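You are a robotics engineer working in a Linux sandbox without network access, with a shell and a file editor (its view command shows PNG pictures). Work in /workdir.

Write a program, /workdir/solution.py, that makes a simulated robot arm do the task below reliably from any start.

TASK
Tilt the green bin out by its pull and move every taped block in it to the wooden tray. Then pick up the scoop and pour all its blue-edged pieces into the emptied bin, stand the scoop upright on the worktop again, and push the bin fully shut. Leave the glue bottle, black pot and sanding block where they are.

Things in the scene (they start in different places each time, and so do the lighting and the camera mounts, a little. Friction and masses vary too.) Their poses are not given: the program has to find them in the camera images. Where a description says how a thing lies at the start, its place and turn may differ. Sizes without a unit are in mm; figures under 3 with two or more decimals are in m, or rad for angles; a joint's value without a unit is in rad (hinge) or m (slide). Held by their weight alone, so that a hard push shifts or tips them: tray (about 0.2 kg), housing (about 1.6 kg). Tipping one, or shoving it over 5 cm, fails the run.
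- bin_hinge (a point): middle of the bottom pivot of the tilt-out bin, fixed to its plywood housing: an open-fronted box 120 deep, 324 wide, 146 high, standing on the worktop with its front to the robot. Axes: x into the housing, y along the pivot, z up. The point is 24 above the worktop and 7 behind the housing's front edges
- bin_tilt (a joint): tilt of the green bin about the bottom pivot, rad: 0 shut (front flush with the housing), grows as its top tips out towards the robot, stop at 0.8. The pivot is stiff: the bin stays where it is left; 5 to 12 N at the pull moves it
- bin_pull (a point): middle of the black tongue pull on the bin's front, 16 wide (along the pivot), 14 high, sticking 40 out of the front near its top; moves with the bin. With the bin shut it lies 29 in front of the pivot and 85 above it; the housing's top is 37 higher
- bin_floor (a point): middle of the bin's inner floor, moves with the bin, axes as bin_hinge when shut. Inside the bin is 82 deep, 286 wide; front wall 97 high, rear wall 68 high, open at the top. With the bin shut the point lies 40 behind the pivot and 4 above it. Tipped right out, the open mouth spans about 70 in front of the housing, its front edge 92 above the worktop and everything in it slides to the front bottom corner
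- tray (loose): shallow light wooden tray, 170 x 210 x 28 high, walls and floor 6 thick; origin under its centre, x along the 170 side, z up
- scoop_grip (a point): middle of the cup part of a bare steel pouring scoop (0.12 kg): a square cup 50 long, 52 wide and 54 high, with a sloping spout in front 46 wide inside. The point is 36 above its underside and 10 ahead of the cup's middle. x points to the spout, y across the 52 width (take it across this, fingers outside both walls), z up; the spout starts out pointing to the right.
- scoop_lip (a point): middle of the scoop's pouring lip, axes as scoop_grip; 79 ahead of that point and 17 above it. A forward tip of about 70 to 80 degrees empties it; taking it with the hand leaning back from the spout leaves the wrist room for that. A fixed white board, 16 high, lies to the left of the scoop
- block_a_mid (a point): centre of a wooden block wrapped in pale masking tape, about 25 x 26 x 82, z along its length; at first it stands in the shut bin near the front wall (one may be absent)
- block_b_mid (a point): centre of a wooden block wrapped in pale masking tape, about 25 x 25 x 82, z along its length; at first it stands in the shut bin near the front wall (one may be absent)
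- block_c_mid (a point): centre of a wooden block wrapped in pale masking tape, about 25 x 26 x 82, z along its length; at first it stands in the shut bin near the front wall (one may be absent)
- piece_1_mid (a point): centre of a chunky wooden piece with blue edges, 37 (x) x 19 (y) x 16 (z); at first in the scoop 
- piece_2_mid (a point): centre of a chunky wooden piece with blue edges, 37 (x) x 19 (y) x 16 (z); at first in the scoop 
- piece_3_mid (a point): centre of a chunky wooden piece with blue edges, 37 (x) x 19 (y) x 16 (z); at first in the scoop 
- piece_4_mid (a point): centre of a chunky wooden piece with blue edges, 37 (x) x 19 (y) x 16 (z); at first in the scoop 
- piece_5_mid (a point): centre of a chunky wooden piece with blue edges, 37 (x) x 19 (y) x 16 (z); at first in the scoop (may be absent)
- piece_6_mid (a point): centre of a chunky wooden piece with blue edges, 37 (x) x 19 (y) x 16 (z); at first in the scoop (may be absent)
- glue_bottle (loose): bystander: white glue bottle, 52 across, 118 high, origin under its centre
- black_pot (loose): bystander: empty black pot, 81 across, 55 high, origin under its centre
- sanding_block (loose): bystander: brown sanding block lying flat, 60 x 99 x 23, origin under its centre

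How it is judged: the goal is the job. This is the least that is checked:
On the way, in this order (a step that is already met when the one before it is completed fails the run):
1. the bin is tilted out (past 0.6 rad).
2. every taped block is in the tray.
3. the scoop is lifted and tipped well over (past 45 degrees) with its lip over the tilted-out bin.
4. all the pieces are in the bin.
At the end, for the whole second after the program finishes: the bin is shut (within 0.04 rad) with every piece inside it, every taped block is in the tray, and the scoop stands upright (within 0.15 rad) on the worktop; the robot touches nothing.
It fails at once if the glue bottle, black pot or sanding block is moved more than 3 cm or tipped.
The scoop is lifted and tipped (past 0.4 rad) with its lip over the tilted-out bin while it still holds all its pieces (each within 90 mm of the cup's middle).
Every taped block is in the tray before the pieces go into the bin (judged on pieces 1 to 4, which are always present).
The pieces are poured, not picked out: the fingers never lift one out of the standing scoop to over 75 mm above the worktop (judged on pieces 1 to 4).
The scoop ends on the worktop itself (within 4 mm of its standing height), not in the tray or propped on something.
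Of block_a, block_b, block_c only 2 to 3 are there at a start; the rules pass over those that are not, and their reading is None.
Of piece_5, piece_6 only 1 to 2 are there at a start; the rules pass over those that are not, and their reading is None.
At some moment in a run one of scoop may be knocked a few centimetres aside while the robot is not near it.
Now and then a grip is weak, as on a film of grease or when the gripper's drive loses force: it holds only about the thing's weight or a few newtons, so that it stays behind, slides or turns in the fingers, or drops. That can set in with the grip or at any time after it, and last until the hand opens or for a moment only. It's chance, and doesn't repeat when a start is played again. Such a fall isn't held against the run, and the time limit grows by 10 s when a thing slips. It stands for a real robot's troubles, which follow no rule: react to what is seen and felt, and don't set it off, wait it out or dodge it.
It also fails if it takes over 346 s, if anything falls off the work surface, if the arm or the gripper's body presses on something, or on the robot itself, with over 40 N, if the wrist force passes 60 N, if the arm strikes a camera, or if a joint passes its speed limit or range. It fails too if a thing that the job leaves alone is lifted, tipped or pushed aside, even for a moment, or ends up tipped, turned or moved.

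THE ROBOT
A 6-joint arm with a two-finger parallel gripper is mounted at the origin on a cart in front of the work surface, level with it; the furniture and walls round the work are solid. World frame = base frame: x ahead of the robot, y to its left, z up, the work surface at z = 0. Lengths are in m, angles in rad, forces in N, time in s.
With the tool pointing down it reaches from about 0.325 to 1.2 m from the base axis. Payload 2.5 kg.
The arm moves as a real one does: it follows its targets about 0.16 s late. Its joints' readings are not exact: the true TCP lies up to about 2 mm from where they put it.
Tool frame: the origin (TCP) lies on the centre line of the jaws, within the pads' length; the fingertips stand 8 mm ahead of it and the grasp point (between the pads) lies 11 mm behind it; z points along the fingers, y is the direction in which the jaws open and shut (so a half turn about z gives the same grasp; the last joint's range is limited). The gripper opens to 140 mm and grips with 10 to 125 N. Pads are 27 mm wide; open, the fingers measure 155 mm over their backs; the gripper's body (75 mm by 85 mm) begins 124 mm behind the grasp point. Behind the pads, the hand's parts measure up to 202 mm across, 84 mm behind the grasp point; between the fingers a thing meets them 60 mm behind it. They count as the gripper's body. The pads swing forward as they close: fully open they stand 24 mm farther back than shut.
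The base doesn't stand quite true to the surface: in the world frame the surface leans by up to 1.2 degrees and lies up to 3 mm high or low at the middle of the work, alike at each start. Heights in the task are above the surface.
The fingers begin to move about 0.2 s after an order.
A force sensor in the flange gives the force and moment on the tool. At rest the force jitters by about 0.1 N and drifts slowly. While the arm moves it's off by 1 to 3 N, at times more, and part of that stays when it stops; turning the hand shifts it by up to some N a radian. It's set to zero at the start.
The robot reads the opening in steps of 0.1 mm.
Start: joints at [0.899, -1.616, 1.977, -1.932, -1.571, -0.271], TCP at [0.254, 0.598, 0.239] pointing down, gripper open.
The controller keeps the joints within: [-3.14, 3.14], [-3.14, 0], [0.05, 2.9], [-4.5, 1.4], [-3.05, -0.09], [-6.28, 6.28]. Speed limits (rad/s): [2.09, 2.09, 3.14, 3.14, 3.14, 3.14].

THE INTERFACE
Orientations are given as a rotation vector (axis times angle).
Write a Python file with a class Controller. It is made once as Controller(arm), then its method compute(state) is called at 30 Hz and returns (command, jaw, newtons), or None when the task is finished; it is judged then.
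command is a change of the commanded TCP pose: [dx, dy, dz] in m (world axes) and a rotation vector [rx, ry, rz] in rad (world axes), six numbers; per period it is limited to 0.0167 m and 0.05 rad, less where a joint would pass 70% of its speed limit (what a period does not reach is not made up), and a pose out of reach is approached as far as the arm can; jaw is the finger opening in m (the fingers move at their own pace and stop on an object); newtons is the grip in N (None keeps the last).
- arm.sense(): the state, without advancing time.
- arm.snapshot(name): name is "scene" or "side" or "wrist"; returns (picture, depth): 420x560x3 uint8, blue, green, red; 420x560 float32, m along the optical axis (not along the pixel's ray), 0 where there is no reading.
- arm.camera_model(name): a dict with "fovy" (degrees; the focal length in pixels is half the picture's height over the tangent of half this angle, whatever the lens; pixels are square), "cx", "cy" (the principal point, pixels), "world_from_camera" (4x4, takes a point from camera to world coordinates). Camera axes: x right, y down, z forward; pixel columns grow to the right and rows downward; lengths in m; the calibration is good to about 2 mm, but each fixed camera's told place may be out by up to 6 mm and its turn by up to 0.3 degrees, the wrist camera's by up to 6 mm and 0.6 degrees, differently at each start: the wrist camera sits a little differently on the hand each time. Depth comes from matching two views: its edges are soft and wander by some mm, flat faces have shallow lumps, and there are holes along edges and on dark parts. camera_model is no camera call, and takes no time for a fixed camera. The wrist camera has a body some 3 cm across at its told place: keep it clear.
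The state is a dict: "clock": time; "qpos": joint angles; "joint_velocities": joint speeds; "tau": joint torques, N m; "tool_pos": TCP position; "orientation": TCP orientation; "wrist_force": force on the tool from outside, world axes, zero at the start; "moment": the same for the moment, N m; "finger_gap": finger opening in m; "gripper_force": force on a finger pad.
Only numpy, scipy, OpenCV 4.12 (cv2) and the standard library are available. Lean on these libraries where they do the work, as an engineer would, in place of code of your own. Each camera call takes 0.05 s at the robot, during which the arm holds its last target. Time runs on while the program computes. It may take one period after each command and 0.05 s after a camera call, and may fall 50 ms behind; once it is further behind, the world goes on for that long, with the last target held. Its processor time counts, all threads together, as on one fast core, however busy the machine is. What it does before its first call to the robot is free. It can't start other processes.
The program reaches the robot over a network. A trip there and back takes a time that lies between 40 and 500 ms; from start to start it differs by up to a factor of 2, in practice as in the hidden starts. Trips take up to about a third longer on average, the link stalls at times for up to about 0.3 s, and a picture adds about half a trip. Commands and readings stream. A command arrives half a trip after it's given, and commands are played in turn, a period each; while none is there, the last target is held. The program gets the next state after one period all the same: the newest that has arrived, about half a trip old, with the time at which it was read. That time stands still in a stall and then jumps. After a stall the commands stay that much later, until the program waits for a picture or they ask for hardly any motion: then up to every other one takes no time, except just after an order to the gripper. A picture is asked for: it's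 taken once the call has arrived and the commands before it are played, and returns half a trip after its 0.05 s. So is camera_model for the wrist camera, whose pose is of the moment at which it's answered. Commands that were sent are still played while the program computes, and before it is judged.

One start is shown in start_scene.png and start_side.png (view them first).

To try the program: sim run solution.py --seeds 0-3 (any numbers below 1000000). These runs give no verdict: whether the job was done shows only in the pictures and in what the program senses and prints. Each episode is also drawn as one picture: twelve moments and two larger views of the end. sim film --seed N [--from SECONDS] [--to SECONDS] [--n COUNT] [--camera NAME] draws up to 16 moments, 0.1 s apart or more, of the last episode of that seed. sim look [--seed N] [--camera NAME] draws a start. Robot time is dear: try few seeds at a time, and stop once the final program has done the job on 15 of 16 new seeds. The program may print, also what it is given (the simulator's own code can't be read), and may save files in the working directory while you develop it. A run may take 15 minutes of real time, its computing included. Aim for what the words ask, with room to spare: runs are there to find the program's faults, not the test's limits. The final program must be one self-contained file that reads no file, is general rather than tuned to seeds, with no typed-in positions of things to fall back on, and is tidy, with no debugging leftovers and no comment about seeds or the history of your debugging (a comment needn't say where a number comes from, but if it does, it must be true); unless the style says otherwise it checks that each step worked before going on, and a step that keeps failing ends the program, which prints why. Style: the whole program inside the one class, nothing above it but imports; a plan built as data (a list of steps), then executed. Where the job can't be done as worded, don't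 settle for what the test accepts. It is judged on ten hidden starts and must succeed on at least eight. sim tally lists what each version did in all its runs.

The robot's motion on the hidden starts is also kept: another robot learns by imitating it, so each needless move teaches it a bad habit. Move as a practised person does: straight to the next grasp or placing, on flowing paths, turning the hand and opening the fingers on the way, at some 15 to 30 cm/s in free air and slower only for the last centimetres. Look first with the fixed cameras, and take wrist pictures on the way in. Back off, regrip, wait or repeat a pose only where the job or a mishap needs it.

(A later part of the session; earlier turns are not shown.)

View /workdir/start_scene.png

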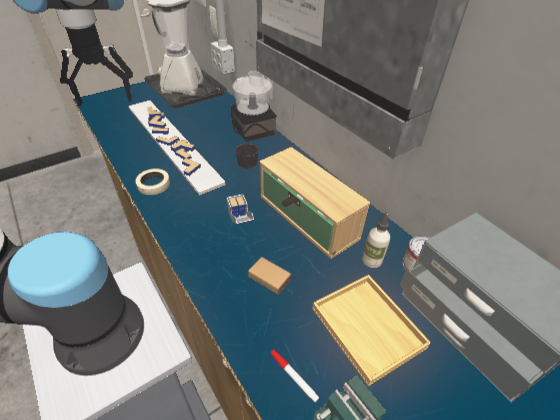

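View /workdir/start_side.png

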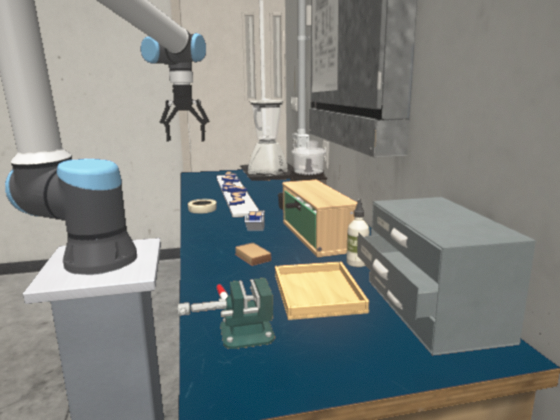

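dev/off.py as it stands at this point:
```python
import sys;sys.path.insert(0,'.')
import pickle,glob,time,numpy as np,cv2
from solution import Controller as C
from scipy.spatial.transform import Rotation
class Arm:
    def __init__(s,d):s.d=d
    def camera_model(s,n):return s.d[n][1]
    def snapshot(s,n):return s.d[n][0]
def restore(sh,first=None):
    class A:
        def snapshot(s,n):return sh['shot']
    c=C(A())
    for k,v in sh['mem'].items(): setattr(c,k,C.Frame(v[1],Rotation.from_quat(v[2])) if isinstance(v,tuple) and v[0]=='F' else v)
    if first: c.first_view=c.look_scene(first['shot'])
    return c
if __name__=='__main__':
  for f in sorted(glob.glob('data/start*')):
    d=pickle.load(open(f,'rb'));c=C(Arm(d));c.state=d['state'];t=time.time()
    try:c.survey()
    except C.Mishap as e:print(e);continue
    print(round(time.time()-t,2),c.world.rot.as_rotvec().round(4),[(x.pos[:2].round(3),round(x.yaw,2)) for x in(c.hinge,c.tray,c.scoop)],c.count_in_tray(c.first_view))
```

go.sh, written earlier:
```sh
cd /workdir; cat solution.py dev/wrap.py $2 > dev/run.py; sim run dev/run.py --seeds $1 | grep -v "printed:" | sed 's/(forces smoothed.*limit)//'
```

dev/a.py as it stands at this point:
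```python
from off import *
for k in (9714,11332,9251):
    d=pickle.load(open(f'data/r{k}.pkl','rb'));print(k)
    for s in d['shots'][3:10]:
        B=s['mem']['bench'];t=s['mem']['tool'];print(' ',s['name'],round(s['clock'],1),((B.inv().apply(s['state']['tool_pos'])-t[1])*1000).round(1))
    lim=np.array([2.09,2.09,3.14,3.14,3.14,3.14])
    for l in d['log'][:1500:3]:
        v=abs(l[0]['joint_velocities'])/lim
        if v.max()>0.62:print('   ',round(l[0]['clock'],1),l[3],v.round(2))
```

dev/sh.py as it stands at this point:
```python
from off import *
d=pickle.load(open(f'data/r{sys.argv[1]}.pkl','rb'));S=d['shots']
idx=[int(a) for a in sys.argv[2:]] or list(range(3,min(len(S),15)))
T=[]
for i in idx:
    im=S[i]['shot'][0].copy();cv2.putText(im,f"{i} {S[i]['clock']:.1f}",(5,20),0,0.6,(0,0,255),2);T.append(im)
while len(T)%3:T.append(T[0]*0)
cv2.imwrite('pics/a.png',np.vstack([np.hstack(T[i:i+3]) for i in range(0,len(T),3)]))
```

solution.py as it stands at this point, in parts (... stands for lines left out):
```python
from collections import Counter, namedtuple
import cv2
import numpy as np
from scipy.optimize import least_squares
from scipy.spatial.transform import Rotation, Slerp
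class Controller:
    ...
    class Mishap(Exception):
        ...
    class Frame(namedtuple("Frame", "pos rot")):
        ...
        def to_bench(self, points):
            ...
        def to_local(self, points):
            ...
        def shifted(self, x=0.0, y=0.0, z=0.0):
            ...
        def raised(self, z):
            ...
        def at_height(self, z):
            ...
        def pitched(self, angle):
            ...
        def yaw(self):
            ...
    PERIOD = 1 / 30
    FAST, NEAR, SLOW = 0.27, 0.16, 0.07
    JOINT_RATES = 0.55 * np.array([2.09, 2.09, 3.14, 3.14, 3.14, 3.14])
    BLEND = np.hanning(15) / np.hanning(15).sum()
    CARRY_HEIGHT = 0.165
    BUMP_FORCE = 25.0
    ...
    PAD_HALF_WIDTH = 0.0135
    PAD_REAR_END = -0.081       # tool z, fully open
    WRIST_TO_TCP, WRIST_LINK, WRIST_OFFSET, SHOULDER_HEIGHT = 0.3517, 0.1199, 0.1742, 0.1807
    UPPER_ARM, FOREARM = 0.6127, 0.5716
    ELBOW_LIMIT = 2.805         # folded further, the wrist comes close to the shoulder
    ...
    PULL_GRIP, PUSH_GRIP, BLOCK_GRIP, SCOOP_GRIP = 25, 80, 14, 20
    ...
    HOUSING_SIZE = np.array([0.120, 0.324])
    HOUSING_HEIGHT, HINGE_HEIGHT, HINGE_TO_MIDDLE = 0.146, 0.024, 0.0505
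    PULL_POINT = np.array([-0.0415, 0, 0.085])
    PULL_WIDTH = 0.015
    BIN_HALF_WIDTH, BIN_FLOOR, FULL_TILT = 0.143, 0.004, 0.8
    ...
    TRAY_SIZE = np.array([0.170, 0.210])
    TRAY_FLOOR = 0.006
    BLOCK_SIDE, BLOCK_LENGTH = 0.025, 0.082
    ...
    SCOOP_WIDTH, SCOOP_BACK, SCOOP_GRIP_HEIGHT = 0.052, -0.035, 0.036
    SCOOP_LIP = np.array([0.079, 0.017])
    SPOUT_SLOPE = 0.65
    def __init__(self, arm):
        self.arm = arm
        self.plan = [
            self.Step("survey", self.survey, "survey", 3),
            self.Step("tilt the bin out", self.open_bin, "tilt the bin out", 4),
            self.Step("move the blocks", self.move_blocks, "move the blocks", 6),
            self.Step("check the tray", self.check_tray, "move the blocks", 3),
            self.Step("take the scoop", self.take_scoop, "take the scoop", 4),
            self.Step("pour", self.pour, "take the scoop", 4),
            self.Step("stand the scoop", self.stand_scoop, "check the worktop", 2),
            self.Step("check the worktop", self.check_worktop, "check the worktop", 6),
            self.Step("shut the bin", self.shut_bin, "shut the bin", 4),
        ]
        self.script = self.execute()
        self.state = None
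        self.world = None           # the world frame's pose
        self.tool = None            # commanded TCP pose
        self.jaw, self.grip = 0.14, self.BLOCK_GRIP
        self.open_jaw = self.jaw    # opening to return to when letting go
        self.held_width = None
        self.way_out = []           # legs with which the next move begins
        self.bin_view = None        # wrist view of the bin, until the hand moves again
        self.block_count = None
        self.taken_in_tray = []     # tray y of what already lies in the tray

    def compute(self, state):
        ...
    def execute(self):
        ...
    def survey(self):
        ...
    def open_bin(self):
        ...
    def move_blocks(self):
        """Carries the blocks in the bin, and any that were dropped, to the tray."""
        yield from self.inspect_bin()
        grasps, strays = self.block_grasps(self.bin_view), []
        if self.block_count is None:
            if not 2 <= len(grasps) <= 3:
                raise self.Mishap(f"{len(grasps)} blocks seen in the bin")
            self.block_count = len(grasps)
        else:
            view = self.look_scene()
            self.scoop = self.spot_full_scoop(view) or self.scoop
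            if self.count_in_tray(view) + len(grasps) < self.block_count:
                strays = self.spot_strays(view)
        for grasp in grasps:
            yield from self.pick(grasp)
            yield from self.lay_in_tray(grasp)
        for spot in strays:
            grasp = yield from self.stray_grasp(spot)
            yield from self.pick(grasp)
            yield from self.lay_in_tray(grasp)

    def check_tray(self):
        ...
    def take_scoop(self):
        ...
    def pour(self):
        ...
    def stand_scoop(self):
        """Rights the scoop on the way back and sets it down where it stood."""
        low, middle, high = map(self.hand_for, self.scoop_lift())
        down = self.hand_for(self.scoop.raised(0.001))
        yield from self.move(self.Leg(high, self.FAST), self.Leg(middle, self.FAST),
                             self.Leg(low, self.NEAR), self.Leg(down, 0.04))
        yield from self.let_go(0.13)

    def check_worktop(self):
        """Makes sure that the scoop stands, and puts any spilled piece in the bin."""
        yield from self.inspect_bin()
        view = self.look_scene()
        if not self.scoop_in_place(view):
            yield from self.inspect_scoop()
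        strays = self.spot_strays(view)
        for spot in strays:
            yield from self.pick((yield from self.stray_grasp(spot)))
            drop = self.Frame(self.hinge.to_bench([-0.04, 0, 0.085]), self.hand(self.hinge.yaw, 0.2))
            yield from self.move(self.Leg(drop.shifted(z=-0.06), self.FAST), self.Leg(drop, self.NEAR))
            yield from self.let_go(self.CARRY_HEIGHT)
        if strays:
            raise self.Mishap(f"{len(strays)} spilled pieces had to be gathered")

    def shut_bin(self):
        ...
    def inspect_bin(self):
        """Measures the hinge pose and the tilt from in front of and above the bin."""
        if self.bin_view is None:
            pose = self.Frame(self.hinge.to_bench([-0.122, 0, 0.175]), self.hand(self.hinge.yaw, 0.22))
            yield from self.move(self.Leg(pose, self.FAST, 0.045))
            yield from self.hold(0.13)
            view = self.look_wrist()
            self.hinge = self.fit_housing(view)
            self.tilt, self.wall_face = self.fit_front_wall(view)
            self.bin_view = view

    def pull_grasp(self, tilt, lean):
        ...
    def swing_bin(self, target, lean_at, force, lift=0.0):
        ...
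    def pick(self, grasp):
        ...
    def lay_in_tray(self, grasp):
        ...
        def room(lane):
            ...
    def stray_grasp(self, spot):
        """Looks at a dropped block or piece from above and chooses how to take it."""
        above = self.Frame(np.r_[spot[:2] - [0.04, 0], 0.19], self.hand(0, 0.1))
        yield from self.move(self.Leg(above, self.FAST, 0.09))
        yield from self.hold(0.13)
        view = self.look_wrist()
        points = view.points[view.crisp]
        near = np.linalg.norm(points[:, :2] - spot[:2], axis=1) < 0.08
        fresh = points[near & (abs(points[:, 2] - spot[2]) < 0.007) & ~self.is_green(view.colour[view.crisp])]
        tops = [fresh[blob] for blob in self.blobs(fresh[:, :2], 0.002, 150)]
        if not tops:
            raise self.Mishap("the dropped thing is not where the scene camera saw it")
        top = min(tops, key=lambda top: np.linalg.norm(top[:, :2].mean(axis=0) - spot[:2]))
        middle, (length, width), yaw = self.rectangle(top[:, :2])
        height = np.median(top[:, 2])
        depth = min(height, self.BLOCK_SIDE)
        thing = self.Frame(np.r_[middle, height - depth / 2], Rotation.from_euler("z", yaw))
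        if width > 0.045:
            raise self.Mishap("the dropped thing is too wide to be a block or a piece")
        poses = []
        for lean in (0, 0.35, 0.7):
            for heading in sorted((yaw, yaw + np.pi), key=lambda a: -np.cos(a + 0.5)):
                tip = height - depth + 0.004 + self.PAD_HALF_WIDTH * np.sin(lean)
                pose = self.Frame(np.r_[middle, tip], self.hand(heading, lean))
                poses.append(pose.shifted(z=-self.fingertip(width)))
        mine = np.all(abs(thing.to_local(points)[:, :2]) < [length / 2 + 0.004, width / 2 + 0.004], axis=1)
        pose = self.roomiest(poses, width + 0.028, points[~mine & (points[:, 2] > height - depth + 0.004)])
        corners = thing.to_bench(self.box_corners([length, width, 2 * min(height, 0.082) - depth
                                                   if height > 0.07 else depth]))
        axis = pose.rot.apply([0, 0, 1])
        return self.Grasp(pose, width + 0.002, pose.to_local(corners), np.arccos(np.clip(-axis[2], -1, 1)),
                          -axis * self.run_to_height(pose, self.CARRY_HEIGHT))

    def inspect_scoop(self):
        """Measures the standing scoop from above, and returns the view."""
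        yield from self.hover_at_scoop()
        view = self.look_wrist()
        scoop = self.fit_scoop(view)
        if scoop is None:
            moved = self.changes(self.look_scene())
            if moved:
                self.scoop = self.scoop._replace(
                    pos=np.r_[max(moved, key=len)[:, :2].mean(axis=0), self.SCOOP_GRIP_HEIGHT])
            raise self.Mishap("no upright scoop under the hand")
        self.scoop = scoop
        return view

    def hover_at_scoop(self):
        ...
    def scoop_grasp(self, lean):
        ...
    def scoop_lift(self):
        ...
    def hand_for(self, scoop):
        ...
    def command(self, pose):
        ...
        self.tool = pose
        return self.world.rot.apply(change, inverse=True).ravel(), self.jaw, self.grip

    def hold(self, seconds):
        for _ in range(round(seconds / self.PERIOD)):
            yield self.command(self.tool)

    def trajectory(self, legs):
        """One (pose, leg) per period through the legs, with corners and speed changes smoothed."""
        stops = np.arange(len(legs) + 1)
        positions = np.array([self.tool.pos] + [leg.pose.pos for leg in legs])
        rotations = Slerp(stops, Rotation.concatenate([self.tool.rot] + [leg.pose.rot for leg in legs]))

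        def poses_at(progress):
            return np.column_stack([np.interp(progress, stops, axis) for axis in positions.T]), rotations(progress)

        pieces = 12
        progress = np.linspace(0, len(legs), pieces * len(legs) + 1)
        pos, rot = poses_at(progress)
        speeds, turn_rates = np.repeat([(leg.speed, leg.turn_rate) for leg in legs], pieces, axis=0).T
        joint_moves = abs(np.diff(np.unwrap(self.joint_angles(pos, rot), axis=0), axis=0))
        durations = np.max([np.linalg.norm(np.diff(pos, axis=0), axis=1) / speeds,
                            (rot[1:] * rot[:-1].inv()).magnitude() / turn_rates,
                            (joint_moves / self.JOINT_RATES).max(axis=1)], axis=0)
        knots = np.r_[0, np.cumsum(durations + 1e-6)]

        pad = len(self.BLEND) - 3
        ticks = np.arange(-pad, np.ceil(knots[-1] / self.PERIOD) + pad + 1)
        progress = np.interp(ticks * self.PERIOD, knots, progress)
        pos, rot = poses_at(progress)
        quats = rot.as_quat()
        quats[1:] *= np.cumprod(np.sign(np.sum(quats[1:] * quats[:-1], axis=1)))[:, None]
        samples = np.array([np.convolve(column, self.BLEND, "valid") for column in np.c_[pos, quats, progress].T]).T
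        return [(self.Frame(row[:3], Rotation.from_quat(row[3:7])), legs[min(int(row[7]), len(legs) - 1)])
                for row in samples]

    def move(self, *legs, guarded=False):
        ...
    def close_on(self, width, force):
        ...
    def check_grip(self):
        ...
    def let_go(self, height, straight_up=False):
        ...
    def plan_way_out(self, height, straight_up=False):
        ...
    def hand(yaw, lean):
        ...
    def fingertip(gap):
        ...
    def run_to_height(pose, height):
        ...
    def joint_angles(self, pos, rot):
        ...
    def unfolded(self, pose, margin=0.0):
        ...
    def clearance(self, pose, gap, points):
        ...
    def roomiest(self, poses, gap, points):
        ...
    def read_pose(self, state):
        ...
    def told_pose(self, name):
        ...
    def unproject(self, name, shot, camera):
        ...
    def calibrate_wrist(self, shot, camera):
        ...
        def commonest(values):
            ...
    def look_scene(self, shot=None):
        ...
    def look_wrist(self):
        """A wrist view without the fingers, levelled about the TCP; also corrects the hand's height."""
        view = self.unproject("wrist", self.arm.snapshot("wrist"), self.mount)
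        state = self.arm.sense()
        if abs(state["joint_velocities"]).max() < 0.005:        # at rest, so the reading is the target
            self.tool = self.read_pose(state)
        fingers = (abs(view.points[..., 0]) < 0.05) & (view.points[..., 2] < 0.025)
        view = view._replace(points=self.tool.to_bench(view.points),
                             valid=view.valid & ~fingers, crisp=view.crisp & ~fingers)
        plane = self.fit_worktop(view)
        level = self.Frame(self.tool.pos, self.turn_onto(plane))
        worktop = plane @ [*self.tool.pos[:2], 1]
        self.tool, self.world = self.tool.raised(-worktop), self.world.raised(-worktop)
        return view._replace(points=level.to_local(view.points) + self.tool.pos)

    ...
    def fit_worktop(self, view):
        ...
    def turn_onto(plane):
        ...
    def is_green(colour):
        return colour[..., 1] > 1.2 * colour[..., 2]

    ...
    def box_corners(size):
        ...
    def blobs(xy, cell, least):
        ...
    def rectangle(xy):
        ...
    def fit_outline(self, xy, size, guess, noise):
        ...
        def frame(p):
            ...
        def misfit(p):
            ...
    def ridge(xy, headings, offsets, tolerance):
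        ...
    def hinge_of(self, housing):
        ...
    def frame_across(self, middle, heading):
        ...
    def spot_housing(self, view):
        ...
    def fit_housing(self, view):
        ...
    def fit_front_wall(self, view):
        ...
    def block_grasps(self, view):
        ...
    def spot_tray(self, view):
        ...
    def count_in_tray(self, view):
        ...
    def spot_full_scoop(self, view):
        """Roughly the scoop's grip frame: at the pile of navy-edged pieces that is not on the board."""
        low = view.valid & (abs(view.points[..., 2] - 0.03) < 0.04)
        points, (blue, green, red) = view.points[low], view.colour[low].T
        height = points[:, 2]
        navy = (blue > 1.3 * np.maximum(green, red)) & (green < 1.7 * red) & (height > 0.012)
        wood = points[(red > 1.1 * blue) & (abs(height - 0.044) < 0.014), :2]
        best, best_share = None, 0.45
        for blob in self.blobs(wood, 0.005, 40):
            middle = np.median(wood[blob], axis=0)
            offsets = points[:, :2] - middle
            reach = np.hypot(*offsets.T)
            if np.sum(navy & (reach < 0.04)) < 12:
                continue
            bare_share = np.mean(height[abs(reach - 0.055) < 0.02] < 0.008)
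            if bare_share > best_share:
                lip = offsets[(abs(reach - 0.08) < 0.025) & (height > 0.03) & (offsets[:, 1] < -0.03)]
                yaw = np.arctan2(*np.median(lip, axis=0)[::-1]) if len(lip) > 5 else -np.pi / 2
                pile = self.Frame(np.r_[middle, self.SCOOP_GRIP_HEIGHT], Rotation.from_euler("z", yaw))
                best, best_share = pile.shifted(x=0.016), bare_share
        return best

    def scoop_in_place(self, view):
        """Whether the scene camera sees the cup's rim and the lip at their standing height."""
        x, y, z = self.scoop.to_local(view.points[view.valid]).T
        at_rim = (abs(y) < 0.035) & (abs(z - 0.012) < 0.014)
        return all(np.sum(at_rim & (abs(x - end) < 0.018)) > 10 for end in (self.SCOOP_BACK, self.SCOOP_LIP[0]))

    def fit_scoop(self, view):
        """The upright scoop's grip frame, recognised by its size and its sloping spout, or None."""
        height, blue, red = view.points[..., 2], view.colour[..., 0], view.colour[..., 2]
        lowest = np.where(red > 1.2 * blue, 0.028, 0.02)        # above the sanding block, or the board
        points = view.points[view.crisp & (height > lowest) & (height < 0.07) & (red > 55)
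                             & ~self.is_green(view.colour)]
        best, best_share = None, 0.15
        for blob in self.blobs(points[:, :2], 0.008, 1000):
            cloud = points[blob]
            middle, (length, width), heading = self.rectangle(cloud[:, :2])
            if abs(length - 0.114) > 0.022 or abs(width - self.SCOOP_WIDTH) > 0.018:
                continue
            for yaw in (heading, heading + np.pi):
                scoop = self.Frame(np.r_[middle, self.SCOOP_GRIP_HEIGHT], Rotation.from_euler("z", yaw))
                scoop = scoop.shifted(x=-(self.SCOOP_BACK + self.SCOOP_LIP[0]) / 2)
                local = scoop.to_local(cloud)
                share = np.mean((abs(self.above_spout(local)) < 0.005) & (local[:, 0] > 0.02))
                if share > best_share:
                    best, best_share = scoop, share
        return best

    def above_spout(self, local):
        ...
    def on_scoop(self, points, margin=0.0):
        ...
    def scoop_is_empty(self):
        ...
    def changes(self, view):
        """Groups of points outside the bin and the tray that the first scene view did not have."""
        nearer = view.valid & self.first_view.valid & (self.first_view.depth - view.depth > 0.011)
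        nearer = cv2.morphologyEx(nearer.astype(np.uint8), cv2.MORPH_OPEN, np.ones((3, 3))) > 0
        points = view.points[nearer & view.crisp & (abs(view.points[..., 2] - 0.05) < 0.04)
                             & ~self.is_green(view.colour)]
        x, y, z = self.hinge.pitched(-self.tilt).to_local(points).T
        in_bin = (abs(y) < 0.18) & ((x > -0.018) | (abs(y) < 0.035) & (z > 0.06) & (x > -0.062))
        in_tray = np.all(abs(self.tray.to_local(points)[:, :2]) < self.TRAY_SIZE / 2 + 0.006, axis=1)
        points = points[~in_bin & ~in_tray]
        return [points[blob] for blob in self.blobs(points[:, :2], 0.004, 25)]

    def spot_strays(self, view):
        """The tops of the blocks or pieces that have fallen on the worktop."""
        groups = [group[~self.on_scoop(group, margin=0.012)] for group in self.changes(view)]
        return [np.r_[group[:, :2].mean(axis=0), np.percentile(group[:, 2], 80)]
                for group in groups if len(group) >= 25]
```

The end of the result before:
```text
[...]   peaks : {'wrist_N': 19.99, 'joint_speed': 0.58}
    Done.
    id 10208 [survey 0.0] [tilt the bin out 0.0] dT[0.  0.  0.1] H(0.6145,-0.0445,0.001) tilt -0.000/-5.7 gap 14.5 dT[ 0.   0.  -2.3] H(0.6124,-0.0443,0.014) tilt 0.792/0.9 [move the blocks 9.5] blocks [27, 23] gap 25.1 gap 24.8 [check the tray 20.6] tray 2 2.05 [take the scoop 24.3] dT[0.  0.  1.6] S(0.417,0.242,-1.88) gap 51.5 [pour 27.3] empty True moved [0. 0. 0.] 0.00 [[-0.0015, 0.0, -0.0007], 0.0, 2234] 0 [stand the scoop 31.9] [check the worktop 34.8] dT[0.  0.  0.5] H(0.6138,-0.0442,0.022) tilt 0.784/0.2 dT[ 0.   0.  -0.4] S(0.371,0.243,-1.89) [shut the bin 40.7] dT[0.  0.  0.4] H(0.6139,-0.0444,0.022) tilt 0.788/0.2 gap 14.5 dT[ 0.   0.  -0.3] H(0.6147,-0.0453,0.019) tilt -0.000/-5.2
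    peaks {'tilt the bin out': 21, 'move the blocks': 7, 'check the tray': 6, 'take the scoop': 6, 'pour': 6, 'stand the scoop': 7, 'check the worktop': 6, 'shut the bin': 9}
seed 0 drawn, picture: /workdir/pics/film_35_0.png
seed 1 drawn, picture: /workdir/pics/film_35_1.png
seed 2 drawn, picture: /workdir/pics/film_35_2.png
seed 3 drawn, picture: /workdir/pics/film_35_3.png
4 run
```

```bash
cd /workdir; cat > dev/a.py <<'E'
from off import *
T=[]
for k in (9714,11332,9251,10208):
    d=pickle.load(open(f'data/r{k}.pkl','rb'));S=d['shots'];sc=[s for s in S if s['name']=='scene']
    c=restore(sc[2],sc[0]);v=c.look_scene();o=np.zeros((750,450,3),np.uint8)
    print(c.scoop_in_place(v),[(len(g),g.mean(0).round(3)) for g in c.changes(v)],c.spot_strays(v))
    P=c.scoop.to_local(v.points);kk=v.valid&(v.points[...,2]>0.01)&(v.points[...,2]<0.09)&(abs(P[...,0]-0.02)<0.14)&(abs(P[...,1])<0.1)
    for p,col,cr in zip(P[kk],v.colour[kk],v.crisp[kk]):
        cv2.circle(o,(int(200+p[0]*1500),int(150-p[1]*1500)),2 if cr else 1,cv2.applyColorMap(np.uint8([[min(255,(p[2]+0.036)/0.08*255)]]),cv2.COLORMAP_TURBO)[0,0].tolist(),-1)
    o[300:]=cv2.resize(sc[2]['shot'][0][165:255,185:275],(450,450),interpolation=cv2.INTER_CUBIC)
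    T.append(o)
cv2.imwrite('pics/a.png',np.hstack(T))
L=d['log'];i=[j for j,l in enumerate(L) if l[0]['clock']>=S[4]['clock']][0]
for l in L[i-8:i+4]:print(round(l[0]['clock'],2),(l[0]['tool_pos']*1000).round(1),(l[1][1]*1000).round(1),abs(l[0]['joint_velocities']).max().round(3))
E
python3 dev/a.py
```

View /workdir/pics/a.png

View /workdir/pics/film_35_1.png

```text
False [] []
False [(100, array([0.416, 0.08 , 0.037])), (73, array([0.382, 0.135, 0.035]))] [array([0.39914812, 0.05089201, 0.04626528]), array([0.37393396, 0.11725142, 0.04360751])]
False [(128, array([0.501, 0.226, 0.03 ]))] [array([0.51221233, 0.22116199, 0.03938732])]
False [(100, array([0.373, 0.269, 0.029]))] [array([0.36510083, 0.27010444, 0.03827351])]
9.25 [506.2 -46.6  98.5] [492.7 -44.7 197.2] 1.225
9.28 [504.6 -46.8 106.8] [492.6 -44.7 198.3] 1.251
9.32 [502.9 -47.1 117.5] [492.5 -44.7 198.8] 1.261
9.36 [501.7 -47.3 126.2] [492.5 -44.7 199. ] 1.25
9.39 [500.7 -47.5 135. ] [492.5 -44.7 199. ] 1.221
9.43 [499.7 -47.7 143.7] [492.5 -44.7 199. ] 1.175
9.46 [498.8 -47.8 152.2] [492.5 -44.7 199. ] 1.105
9.49 [497.9 -47.9 160.3] [492.5 -44.7 199. ] 1.014
9.52 [497.4 -48.  166. ] [492.5 -44.7 196.6] 0.933
9.94 [493.3 -47.8 196.4] [492.7 -44.9 196.5] 0.014
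9.97 [493.3 -47.8 196.5] [493.3 -45.5 196.3] 0.011
10.02 [493.2 -47.7 196.5] [494.4 -46.6 195.9] 0.008
```

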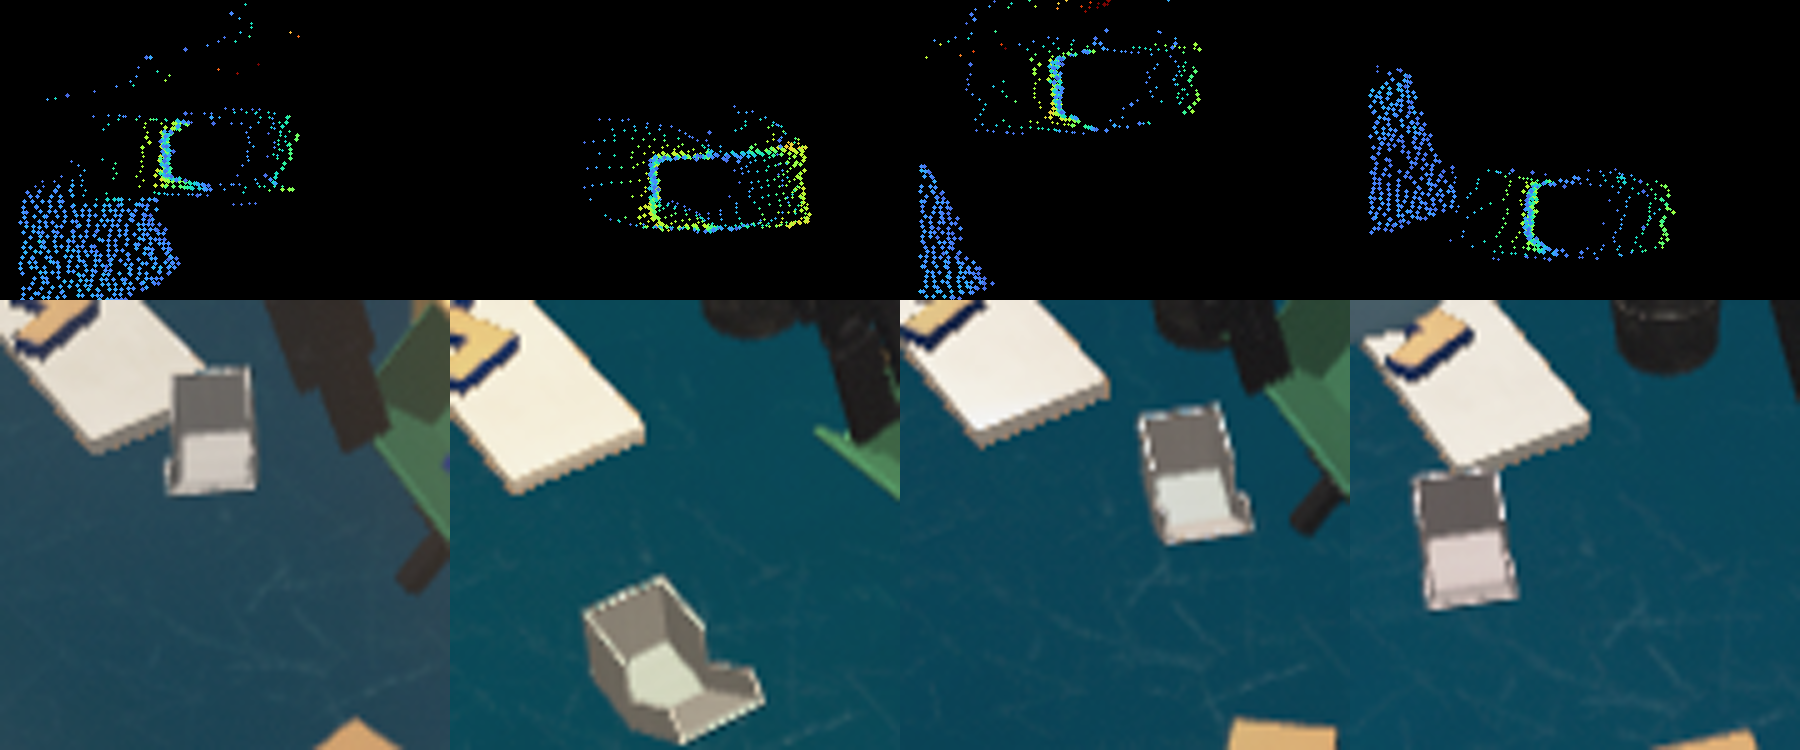

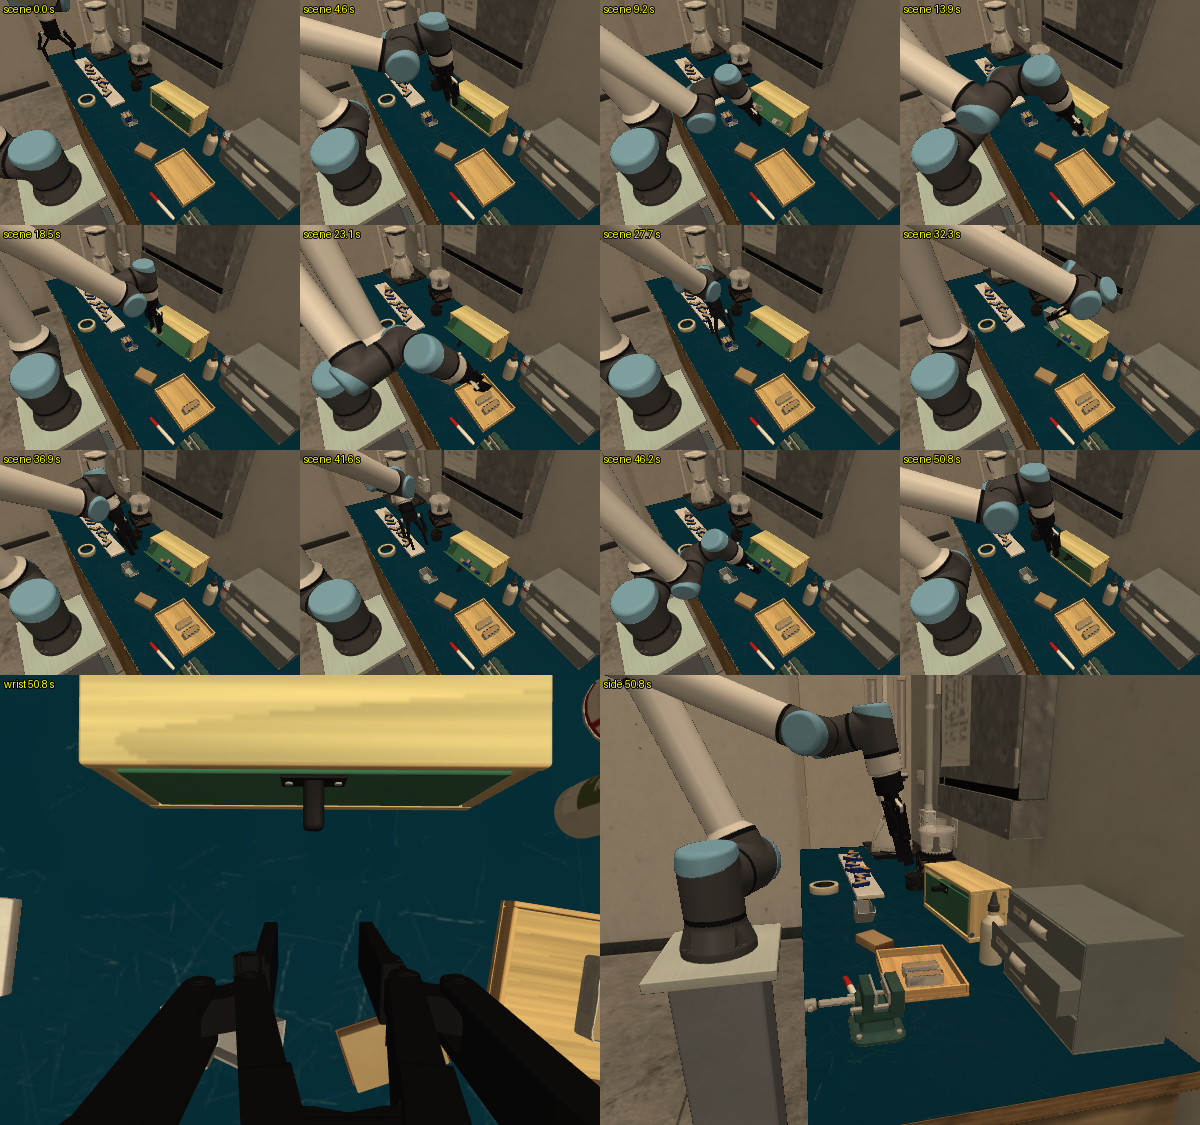

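```bash
cd /workdir; python3 - <<'E'
s=open('solution.py').read()
def rep(a,b,n=1):
    global s
    assert s.count(a)==n,a
    s=s.replace(a,b)
rep("yield from self.hold(0.13)","yield from self.settle()",3)
rep('''    def trajectory(self''','''    def settle(self):
        """Waits until the arm has all but caught up, so that it is still when a picture is taken."""
        for _ in range(round(1.5 / self.PERIOD)):
            yield self.command(self.tool)
            if (abs(self.state["joint_velocities"]).max() < 0.12
                    and np.linalg.norm(self.read_pose(self.state).pos - self.tool.pos) < 0.004):
                return

    def trajectory(self''')
rep("max() < 0.005:        # at rest","max() < 0.01:     # at rest")
rep('''self.stand_scoop, "check the worktop", 2),
            self.Step("check the worktop", self.check_worktop, "check the worktop", 6),''','''self.stand_scoop, "check the scoop", 2),
            self.Step("check the scoop", self.inspect_scoop, "check the scoop", 3),
            self.Step("gather spills", self.gather_spills, "gather spills", 5),''')
a=s.index("    def check_worktop(");b=s.index("        for spot in strays:\n            yield from self.pick((")
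s=s[:a]+'''    def gather_spills(self):
        """Puts any piece that missed the bin into it."""
        yield from self.inspect_bin()
        strays = self.spot_strays(self.look_scene(), pieces=True)
'''+s[b:]
rep('''        yield from self.let_go(0.13)
''','''        yield from self.let_go(0.1)
''')
a=s.index("    def scoop_in_place(");b=s.index("    def fit_scoop(")
s=s[:a]+s[b:]
rep('''        return colour[..., 1] > 1.2 * colour[..., 2]
''','''        return colour[..., 1] > np.maximum(1.2 * colour[..., 2], colour[..., 0])

    @staticmethod
    def is_navy(colour):
        blue, green, red = np.moveaxis(colour, -1, 0)
        return (blue > 1.3 * np.maximum(green, red)) & (green < 1.7 * red)
''')
rep('''        points, (blue, green, red) = view.points[low], view.colour[low].T
        height = points[:, 2]
        navy = (blue > 1.3 * np.maximum(green, red)) & (green < 1.7 * red) & (height > 0.012)
        wood = points[(red > 1.1 * blue) &''','''        points, colour = view.points[low], view.colour[low]
        height = points[:, 2]
        navy = self.is_navy(colour) & (height > 0.012)
        wood = points[(colour[:, 2] > 1.1 * colour[:, 0]) &''')
rep('''        points = view.points[nearer & view.crisp & (abs(view.points[..., 2] - 0.05) < 0.04)
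                             & ~self.is_green(view.colour)]
''','''        chosen = nearer & view.crisp & (abs(view.points[..., 2] - 0.049) < 0.041) & ~self.is_green(view.colour)
        points, colour = view.points[chosen], view.colour[chosen]
''')
rep('''        points = points[~in_bin & ~in_tray]
        return [points[blob] for blob in self.blobs(points[:, :2], 0.004, 25)]
''','''        points, colour = points[~in_bin & ~in_tray], colour[~in_bin & ~in_tray]
        return [(points[blob], colour[blob]) for blob in self.blobs(points[:, :2], 0.004, 25)]
''')
rep('''"""Groups of points outside''','''"""Groups (points, colours) outside''')
a=s.index("    def spot_strays(")
s=s[:a]+'''    def spot_strays(self, view, pieces=False):
        """The tops of the blocks, or of the pieces, that have fallen on the worktop."""
        spots = []
        for points, colour in self.changes(view):
            if pieces:
                points = points[self.is_navy(colour) | (colour[:, 2] > 1.35 * colour[:, 0])]
            else:
                points = points[~self.on_scoop(points, margin=0.012)]
            if len(points) >= 20:
                spots.append(np.r_[points[:, :2].mean(axis=0), np.percentile(points[:, 2], 80)])
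        return spots
'''
rep('''            moved = self.changes(self.look_scene())
''','''            moved = [points for points, _ in self.changes(self.look_scene())]
''')
open('solution.py','w').write(s)
w=open('dev/wrap.py').read()
w+='''    def swing_bin(s,target,lean_at,force,lift=0.0):
        p=s.bin_view.points[s.bin_view.crisp];h=s.hinge.to_local(p);p=p[(h[:,0]<-0.1)&(p[:,2]>0.01)&(p[:,2]<0.07)&((abs(h[:,1])>0.012)|(h[:,0]<-0.105))]
        t=max(target,s.tilt);s._note.append(f'clr {s.clearance(s.pull_grasp(t,lean_at(t)),0.038,p)*1000:.0f}')
        yield from super().swing_bin(target,lean_at,force,lift)
    def roomiest(s,poses,gap,points):
        s._note.append('room'+str([round(s.clearance(p,gap,points)*1000) for p in poses]));return super().roomiest(poses,gap,points)
'''
open('dev/wrap.py','w').write(w)
E
bash dev/go.sh 4-11
```

```text
seed 4: ran (54.78 s, 0.3 s of it while the program computed)
  peaks : {'wrist_N': 19.06, 'joint_speed': 0.56}
    Done.
    id 10810 [survey 0.0] [tilt the bin out 0.0] dT[ 0.   0.  -1.4] H(0.6299,-0.0004,-0.096) tilt 0.004/-5.2 clr 69 gap 14.6 dT[ 0. -0. -0.] H(0.6302,-0.0000,-0.098) tilt 0.788/0.2 [move the blocks 10.4] blocks [26, 25, 25] gap 24.9 gap 25.0 gap 24.9 [check the tray 28.4] tray 3 3.02 [take the scoop 31.8] dT[-0.  -0.   0.7] S(0.452,0.227,-1.66) room[12, 11, 12, 13, 14] gap 51.5 [pour 35.0] empty True moved [0. 0. 0.] 0.00 [[-0.0016, -0.0, -0.0007], 0.01, 2125] 0 [stand the scoop 39.2] [check the scoop 42.2] dT[-0.   0.  -0.1] S(0.452,0.228,-1.67) [gather spills 43.5] dT[-0.   0.  -0.7] H(0.6311,-0.0006,-0.097) tilt 0.788/-0.4 [shut the bin 46.3] clr 68 gap 14.6 dT[ 0. -0. -0.] H(0.6337,-0.0006,-0.095) tilt -0.000/-5.8
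    peaks {'tilt the bin out': 22, 'move the blocks': 13, 'check the tray': 13, 'take the scoop': 14, 'pour': 14, 'stand the scoop': 14, 'check the scoop': 13, 'gather spills': 14, 'shut the bin': 11}
seed 5: ran (50.09 s, 0.31 s of it while the program computed)
  peaks : {'wrist_N': 19.17, 'joint_speed': 0.57}
    37.3 s, check the scoop: no upright scoop under the hand
    Done.
    id 10216 [survey 0.0] [tilt the bin out 0.0] dT[0.  0.  0.1] H(0.6250,-0.0147,-0.112) tilt 0.004/-5.7 clr 73 gap 14.6 dT[ 0. -0. -0.] H(0.6257,-0.0150,-0.109) tilt 0.788/-0.4 [move the blocks 10.3] blocks [25, 25] gap 25.0 gap 24.9 [check the tray 22.1] tray 2 2.16 [take the scoop 25.6] dT[-0.   0.   0.5] S(0.468,0.202,-1.21) room[12, 11, 12, 13, 14] gap 51.5 [pour 28.9] empty True moved [0. 0. 0.] 0.00 [[0.0009, 0.0, -0.0003], 0.02, 2192] 0 [stand the scoop 33.0] [check the scoop 36.0] dT[ 0.  -0.  -0.1] S(None) [check the scoop 37.3] dT[-0. -0.  0.] S(0.398,0.009,1.84) [gather spills 39.0] dT[ 0.   0.  -0.4] H(0.6257,-0.0156,-0.108) tilt 0.792/-0.3 [shut the bin 41.5] clr 70 gap 14.6 dT[-0. -0.  0.] H(0.6293,-0.0175,-0.105) tilt -0.000/-6.4
    peaks {'tilt the bin out': 20, 'move the blocks': 13, 'check the tray': 6, 'take the scoop': 6, 'pour': 16, 'stand the scoop': 17, 'check the scoop': 20, 'gather spills': 5, 'shut the bin': 11}
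seed 6: ran (45.6 s, 0.23 s of it while the program computed)
  peaks : {'wrist_N': 17.61, 'joint_speed': 0.56}
    Done.
    id 11485 [survey 0.0] [tilt the bin out 0.0] dT[-0.   0.1  3.2] H(0.5588,0.0626,-0.031) tilt 0.004/-5.1 clr 24 gap 14.6 dT[ 0.  -0.1 -0. ] H(0.5588,0.0629,-0.032) tilt 0.788/0.1 [move the blocks 9.1] blocks [24, 25] gap 24.9 gap 24.8 [check the tray 21.1] tray 2 2.24 [take the scoop 24.5] dT[-0.   0.   0.6] S(0.421,0.240,-1.25) room[11, 11, 12, 13, 15] gap 51.5 [pour 27.2] empty True moved [-6.6  0.  -1.4] 0.01 [[-0.0066, 0.0, -0.0014], 0.01, 2376] 0 [stand the scoop 31.1] [check the scoop 34.0] dT[-0. -0. -0.] S(0.421,0.240,-1.25) [gather spills 35.2] dT[-0.   0.  -0.5] H(0.5590,0.0626,-0.030) tilt 0.792/0.3 [shut the bin 37.6] clr 22 gap 14.6 dT[-0.  0.  0.] H(0.5639,0.0627,-0.032) tilt -0.000/-5.3
    peaks {'tilt the bin out': 21, 'move the blocks': 15, 'check the tray': 14, 'take the scoop': 14, 'pour': 14, 'stand the scoop': 13, 'check the scoop': 14, 'gather spills': 13, 'shut the bin': 14}
seed 7: ran (52.11 s, 0.28 s of it while the program computed)
  peaks : {'wrist_N': 17.74, 'joint_speed': 0.58}
    Done.
    id 8393 [survey 0.0] [tilt the bin out 0.0] dT[-0.  -0.  -0.9] H(0.5996,0.0656,-0.064) tilt -0.000/-5.2 clr 40 gap 14.6 dT[-0.  -0.  -0.1] H(0.5996,0.0657,-0.063) tilt 0.784/0.3 [move the blocks 10.2] blocks [25, 25] gap 24.8 gap 24.8 [check the tray 23.9] tray 2 1.95 [take the scoop 28.0] dT[ 0.  -0.   1.3] S(0.410,0.202,-2.54) room[11, 11, 12, 13, 14] gap 51.5 [pour 31.3] empty True moved [0. 0. 0.] 0.00 [[-0.0028, -0.0, -0.0007], 0.0, 2234] 0 [stand the scoop 35.3] [check the scoop 38.5] dT[-0. -0. -0.] S(0.411,0.203,-2.56) [gather spills 39.8] dT[ 0.   0.  -1.2] H(0.5995,0.0655,-0.063) tilt 0.792/0.8 [shut the bin 43.2] clr 57 gap 14.5 dT[-0.  0.  0.] H(0.6030,0.0651,-0.060) tilt -0.008/-5.7
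    peaks {'tilt the bin out': 19, 'move the blocks': 12, 'check the tray': 9, 'take the scoop': 7, 'pour': 11, 'stand the scoop': 11, 'check the scoop': 7, 'gather spills': 8, 'shut the bin': 12}
seed 8: ran (50.4 s, 0.22 s of it while the program computed)
  peaks : {'wrist_N': 18.02, 'joint_speed': 0.58}
    37.7 s, check the scoop: no upright scoop under the hand
    Done.
    id 8204 [survey 0.0] [tilt the bin out 0.0] dT[ 0.   0.  -0.1] H(0.5763,0.1196,0.060) tilt -0.008/-6.3 clr 51 gap 14.6 dT[ 0.  -0.  -0.1] H(0.5769,0.1184,0.065) tilt 0.796/-0.3 [move the blocks 9.4] blocks [27, 25] gap 25.8 gap 24.8 [check the tray 23.0] tray 2 2.13 [take the scoop 26.9] dT[-0.  -0.   0.4] S(0.419,0.261,-1.93) room[8, 8, 8, 8, 8] gap 51.5 [pour 29.8] empty True moved [0. 0. 0.] 0.00 [[-0.0018, -0.0, -0.0007], 0.0, 2228] 0 [stand the scoop 33.5] [check the scoop 36.5] dT[ 0.   0.  -0.2] S(None) [check the scoop 37.7] dT[-0.  -0.   0.1] S(0.417,0.262,-1.93) [gather spills 39.3] dT[ 0.   0.  -0.3] H(0.5767,0.1182,0.066) tilt 0.800/0.2 [shut the bin 42.3] clr 32 gap 14.5 dT[ 0.   0.  -0.1] H(0.5800,0.1170,0.067) tilt -0.004/-5.9
    peaks {'tilt the bin out': 30, 'move the blocks': 14, 'check the tray': 20, 'take the scoop': 20, 'pour': 21, 'stand the scoop': 20, 'check the scoop': 19, 'gather spills': 20, 'shut the bin': 27}
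seed 9: ran (51.86 s, 0.15 s of it while the program computed)
  peaks : {'wrist_N': 18.1, 'joint_speed': 0.57}
    Done.
    id 9430 [survey 0.0] [tilt the bin out 0.0] dT[ 0.   0.1 -0.9] H(0.6115,-0.0287,0.065) tilt -0.012/-6.5 clr 53 gap 14.6 dT[ 0.  -0.  -0.1] H(0.6117,-0.0292,0.067) tilt 0.800/0.2 [move the blocks 9.5] blocks [27, 25, 25] gap 24.6 gap 25.1 gap 25.0 [check the tray 26.0] tray 3 3.19 [take the scoop 29.7] dT[-0.  -0.   1.9] S(0.389,0.248,-1.92) room[12, 12, 12, 13, 14] gap 51.5 [pour 32.5] empty True moved [0. 0. 0.] 0.00 [[-0.0003, -0.0, -0.0004], 0.02, 2251] 0 [stand the scoop 37.2] [check the scoop 40.0] dT[ 0.  -0.  -0.2] S(0.388,0.248,-1.93) [gather spills 41.2] dT[ 0.   0.  -1.6] H(0.6117,-0.0291,0.067) tilt 0.796/0.2 [shut the bin 44.2] clr 54 gap 14.6 dT[ 0. -0. -0.] H(0.6139,-0.0294,0.071) tilt 0.004/-5.8
    peaks {'tilt the bin out': 19, 'move the blocks': 11, 'check the tray': 11, 'take the scoop': 10, 'pour': 11, 'stand the scoop': 11, 'check the scoop': 10, 'gather spills': 10, 'shut the bin': 15}
seed 10: ran (55.11 s, 0.18 s of it while the program computed)
  peaks : {'wrist_N': 22.23, 'joint_speed': 0.56}
    Done.
    id 8397 [survey 0.0] [tilt the bin out 0.0] dT[ 0.   0.  -0.8] H(0.6000,0.0634,-0.033) tilt -0.004/-5.8 clr 81 gap 14.6 dT[-0.  -0.  -0.1] H(0.5997,0.0643,-0.032) tilt 0.788/0.2 [move the blocks 10.1] blocks [26, 25, 25] gap 24.9 gap 24.6 gap 24.9 [check the tray 28.1] tray 3 3.07 [take the scoop 31.6] dT[-0.  -0.   1.3] S(0.336,0.283,-0.89) room[11, 11, 12, 13, 14] gap 51.5 [pour 34.9] empty True moved [0. 0. 0.] 0.00 [[-0.0007, -0.0, -0.0016], 0.02, 2092] 0 [stand the scoop 39.5] [check the scoop 42.5] dT[0.  0.  0.1] S(0.446,0.484,-1.85) [gather spills 43.9] dT[-0.   0.  -1.3] H(0.5999,0.0645,-0.031) tilt 0.792/0.3 [shut the bin 46.5] clr 80 gap 14.5 dT[ 0. -0. -0.] H(0.6021,0.0647,-0.034) tilt -0.004/-5.1
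    peaks {'tilt the bin out': 20, 'move the blocks': 9, 'check the tray': 7, 'take the scoop': 7, 'pour': 8, 'stand the scoop': 8, 'check the scoop': 23, 'gather spills': 7, 'shut the bin': 18}
seed 11: ran (48.2 s, 0.17 s of it while the program computed)
  peaks : {'wrist_N': 17.72, 'joint_speed': 0.56}
    Done.
    id 8453 [survey 0.0] [tilt the bin out 0.0] dT[ 0.  -0.  -1.2] H(0.5367,0.0326,-0.121) tilt -0.004/-5.9 clr 12 gap 14.5 dT[-0. -0. -0.] H(0.5368,0.0325,-0.118) tilt 0.792/0.2 [move the blocks 10.1] blocks [27, 27] gap 24.9 gap 24.6 [check the tray 22.4] tray 2 2.11 [take the scoop 25.8] dT[-0. -0.  1.] S(0.418,0.195,-1.55) room[11, 11, 12, 12, 13] gap 51.4 [pour 29.0] empty True moved [-2.7  0.  -7.2] 0.04 [[-0.0027, 0.0, -0.0072], -0.04, 1974] 0 [stand the scoop 32.7] [check the scoop 35.7] dT[0. 0. 0.] S(0.417,0.197,-1.56) [gather spills 37.0] dT[-0.  -0.  -1.1] H(0.5368,0.0322,-0.117) tilt 0.792/0.2 [shut the bin 39.7] clr 15 gap 14.5 dT[-0.  0.  0.] H(0.5397,0.0310,-0.117) tilt -0.000/-5.8
    peaks {'tilt the bin out': 20, 'move the blocks': 9, 'check the tray': 11, 'take the scoop': 14, 'pour': 12, 'stand the scoop': 12, 'check the scoop': 10, 'gather spills': 12, 'shut the bin': 12}
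seed 4 drawn, picture: /workdir/pics/film_43_4.png
seed 5 drawn, picture: /workdir/pics/film_43_5.png
seed 6 drawn, picture: /workdir/pics/film_43_6.png
seed 7 drawn, picture: /workdir/pics/film_43_7.png
seed 8 drawn, picture: /workdir/pics/film_43_8.png
seed 9 drawn, picture: /workdir/pics/film_43_9.png
seed 10 drawn, picture: /workdir/pics/film_43_10.png
seed 11 drawn, picture: /workdir/pics/film_43_11.png
8 run
```

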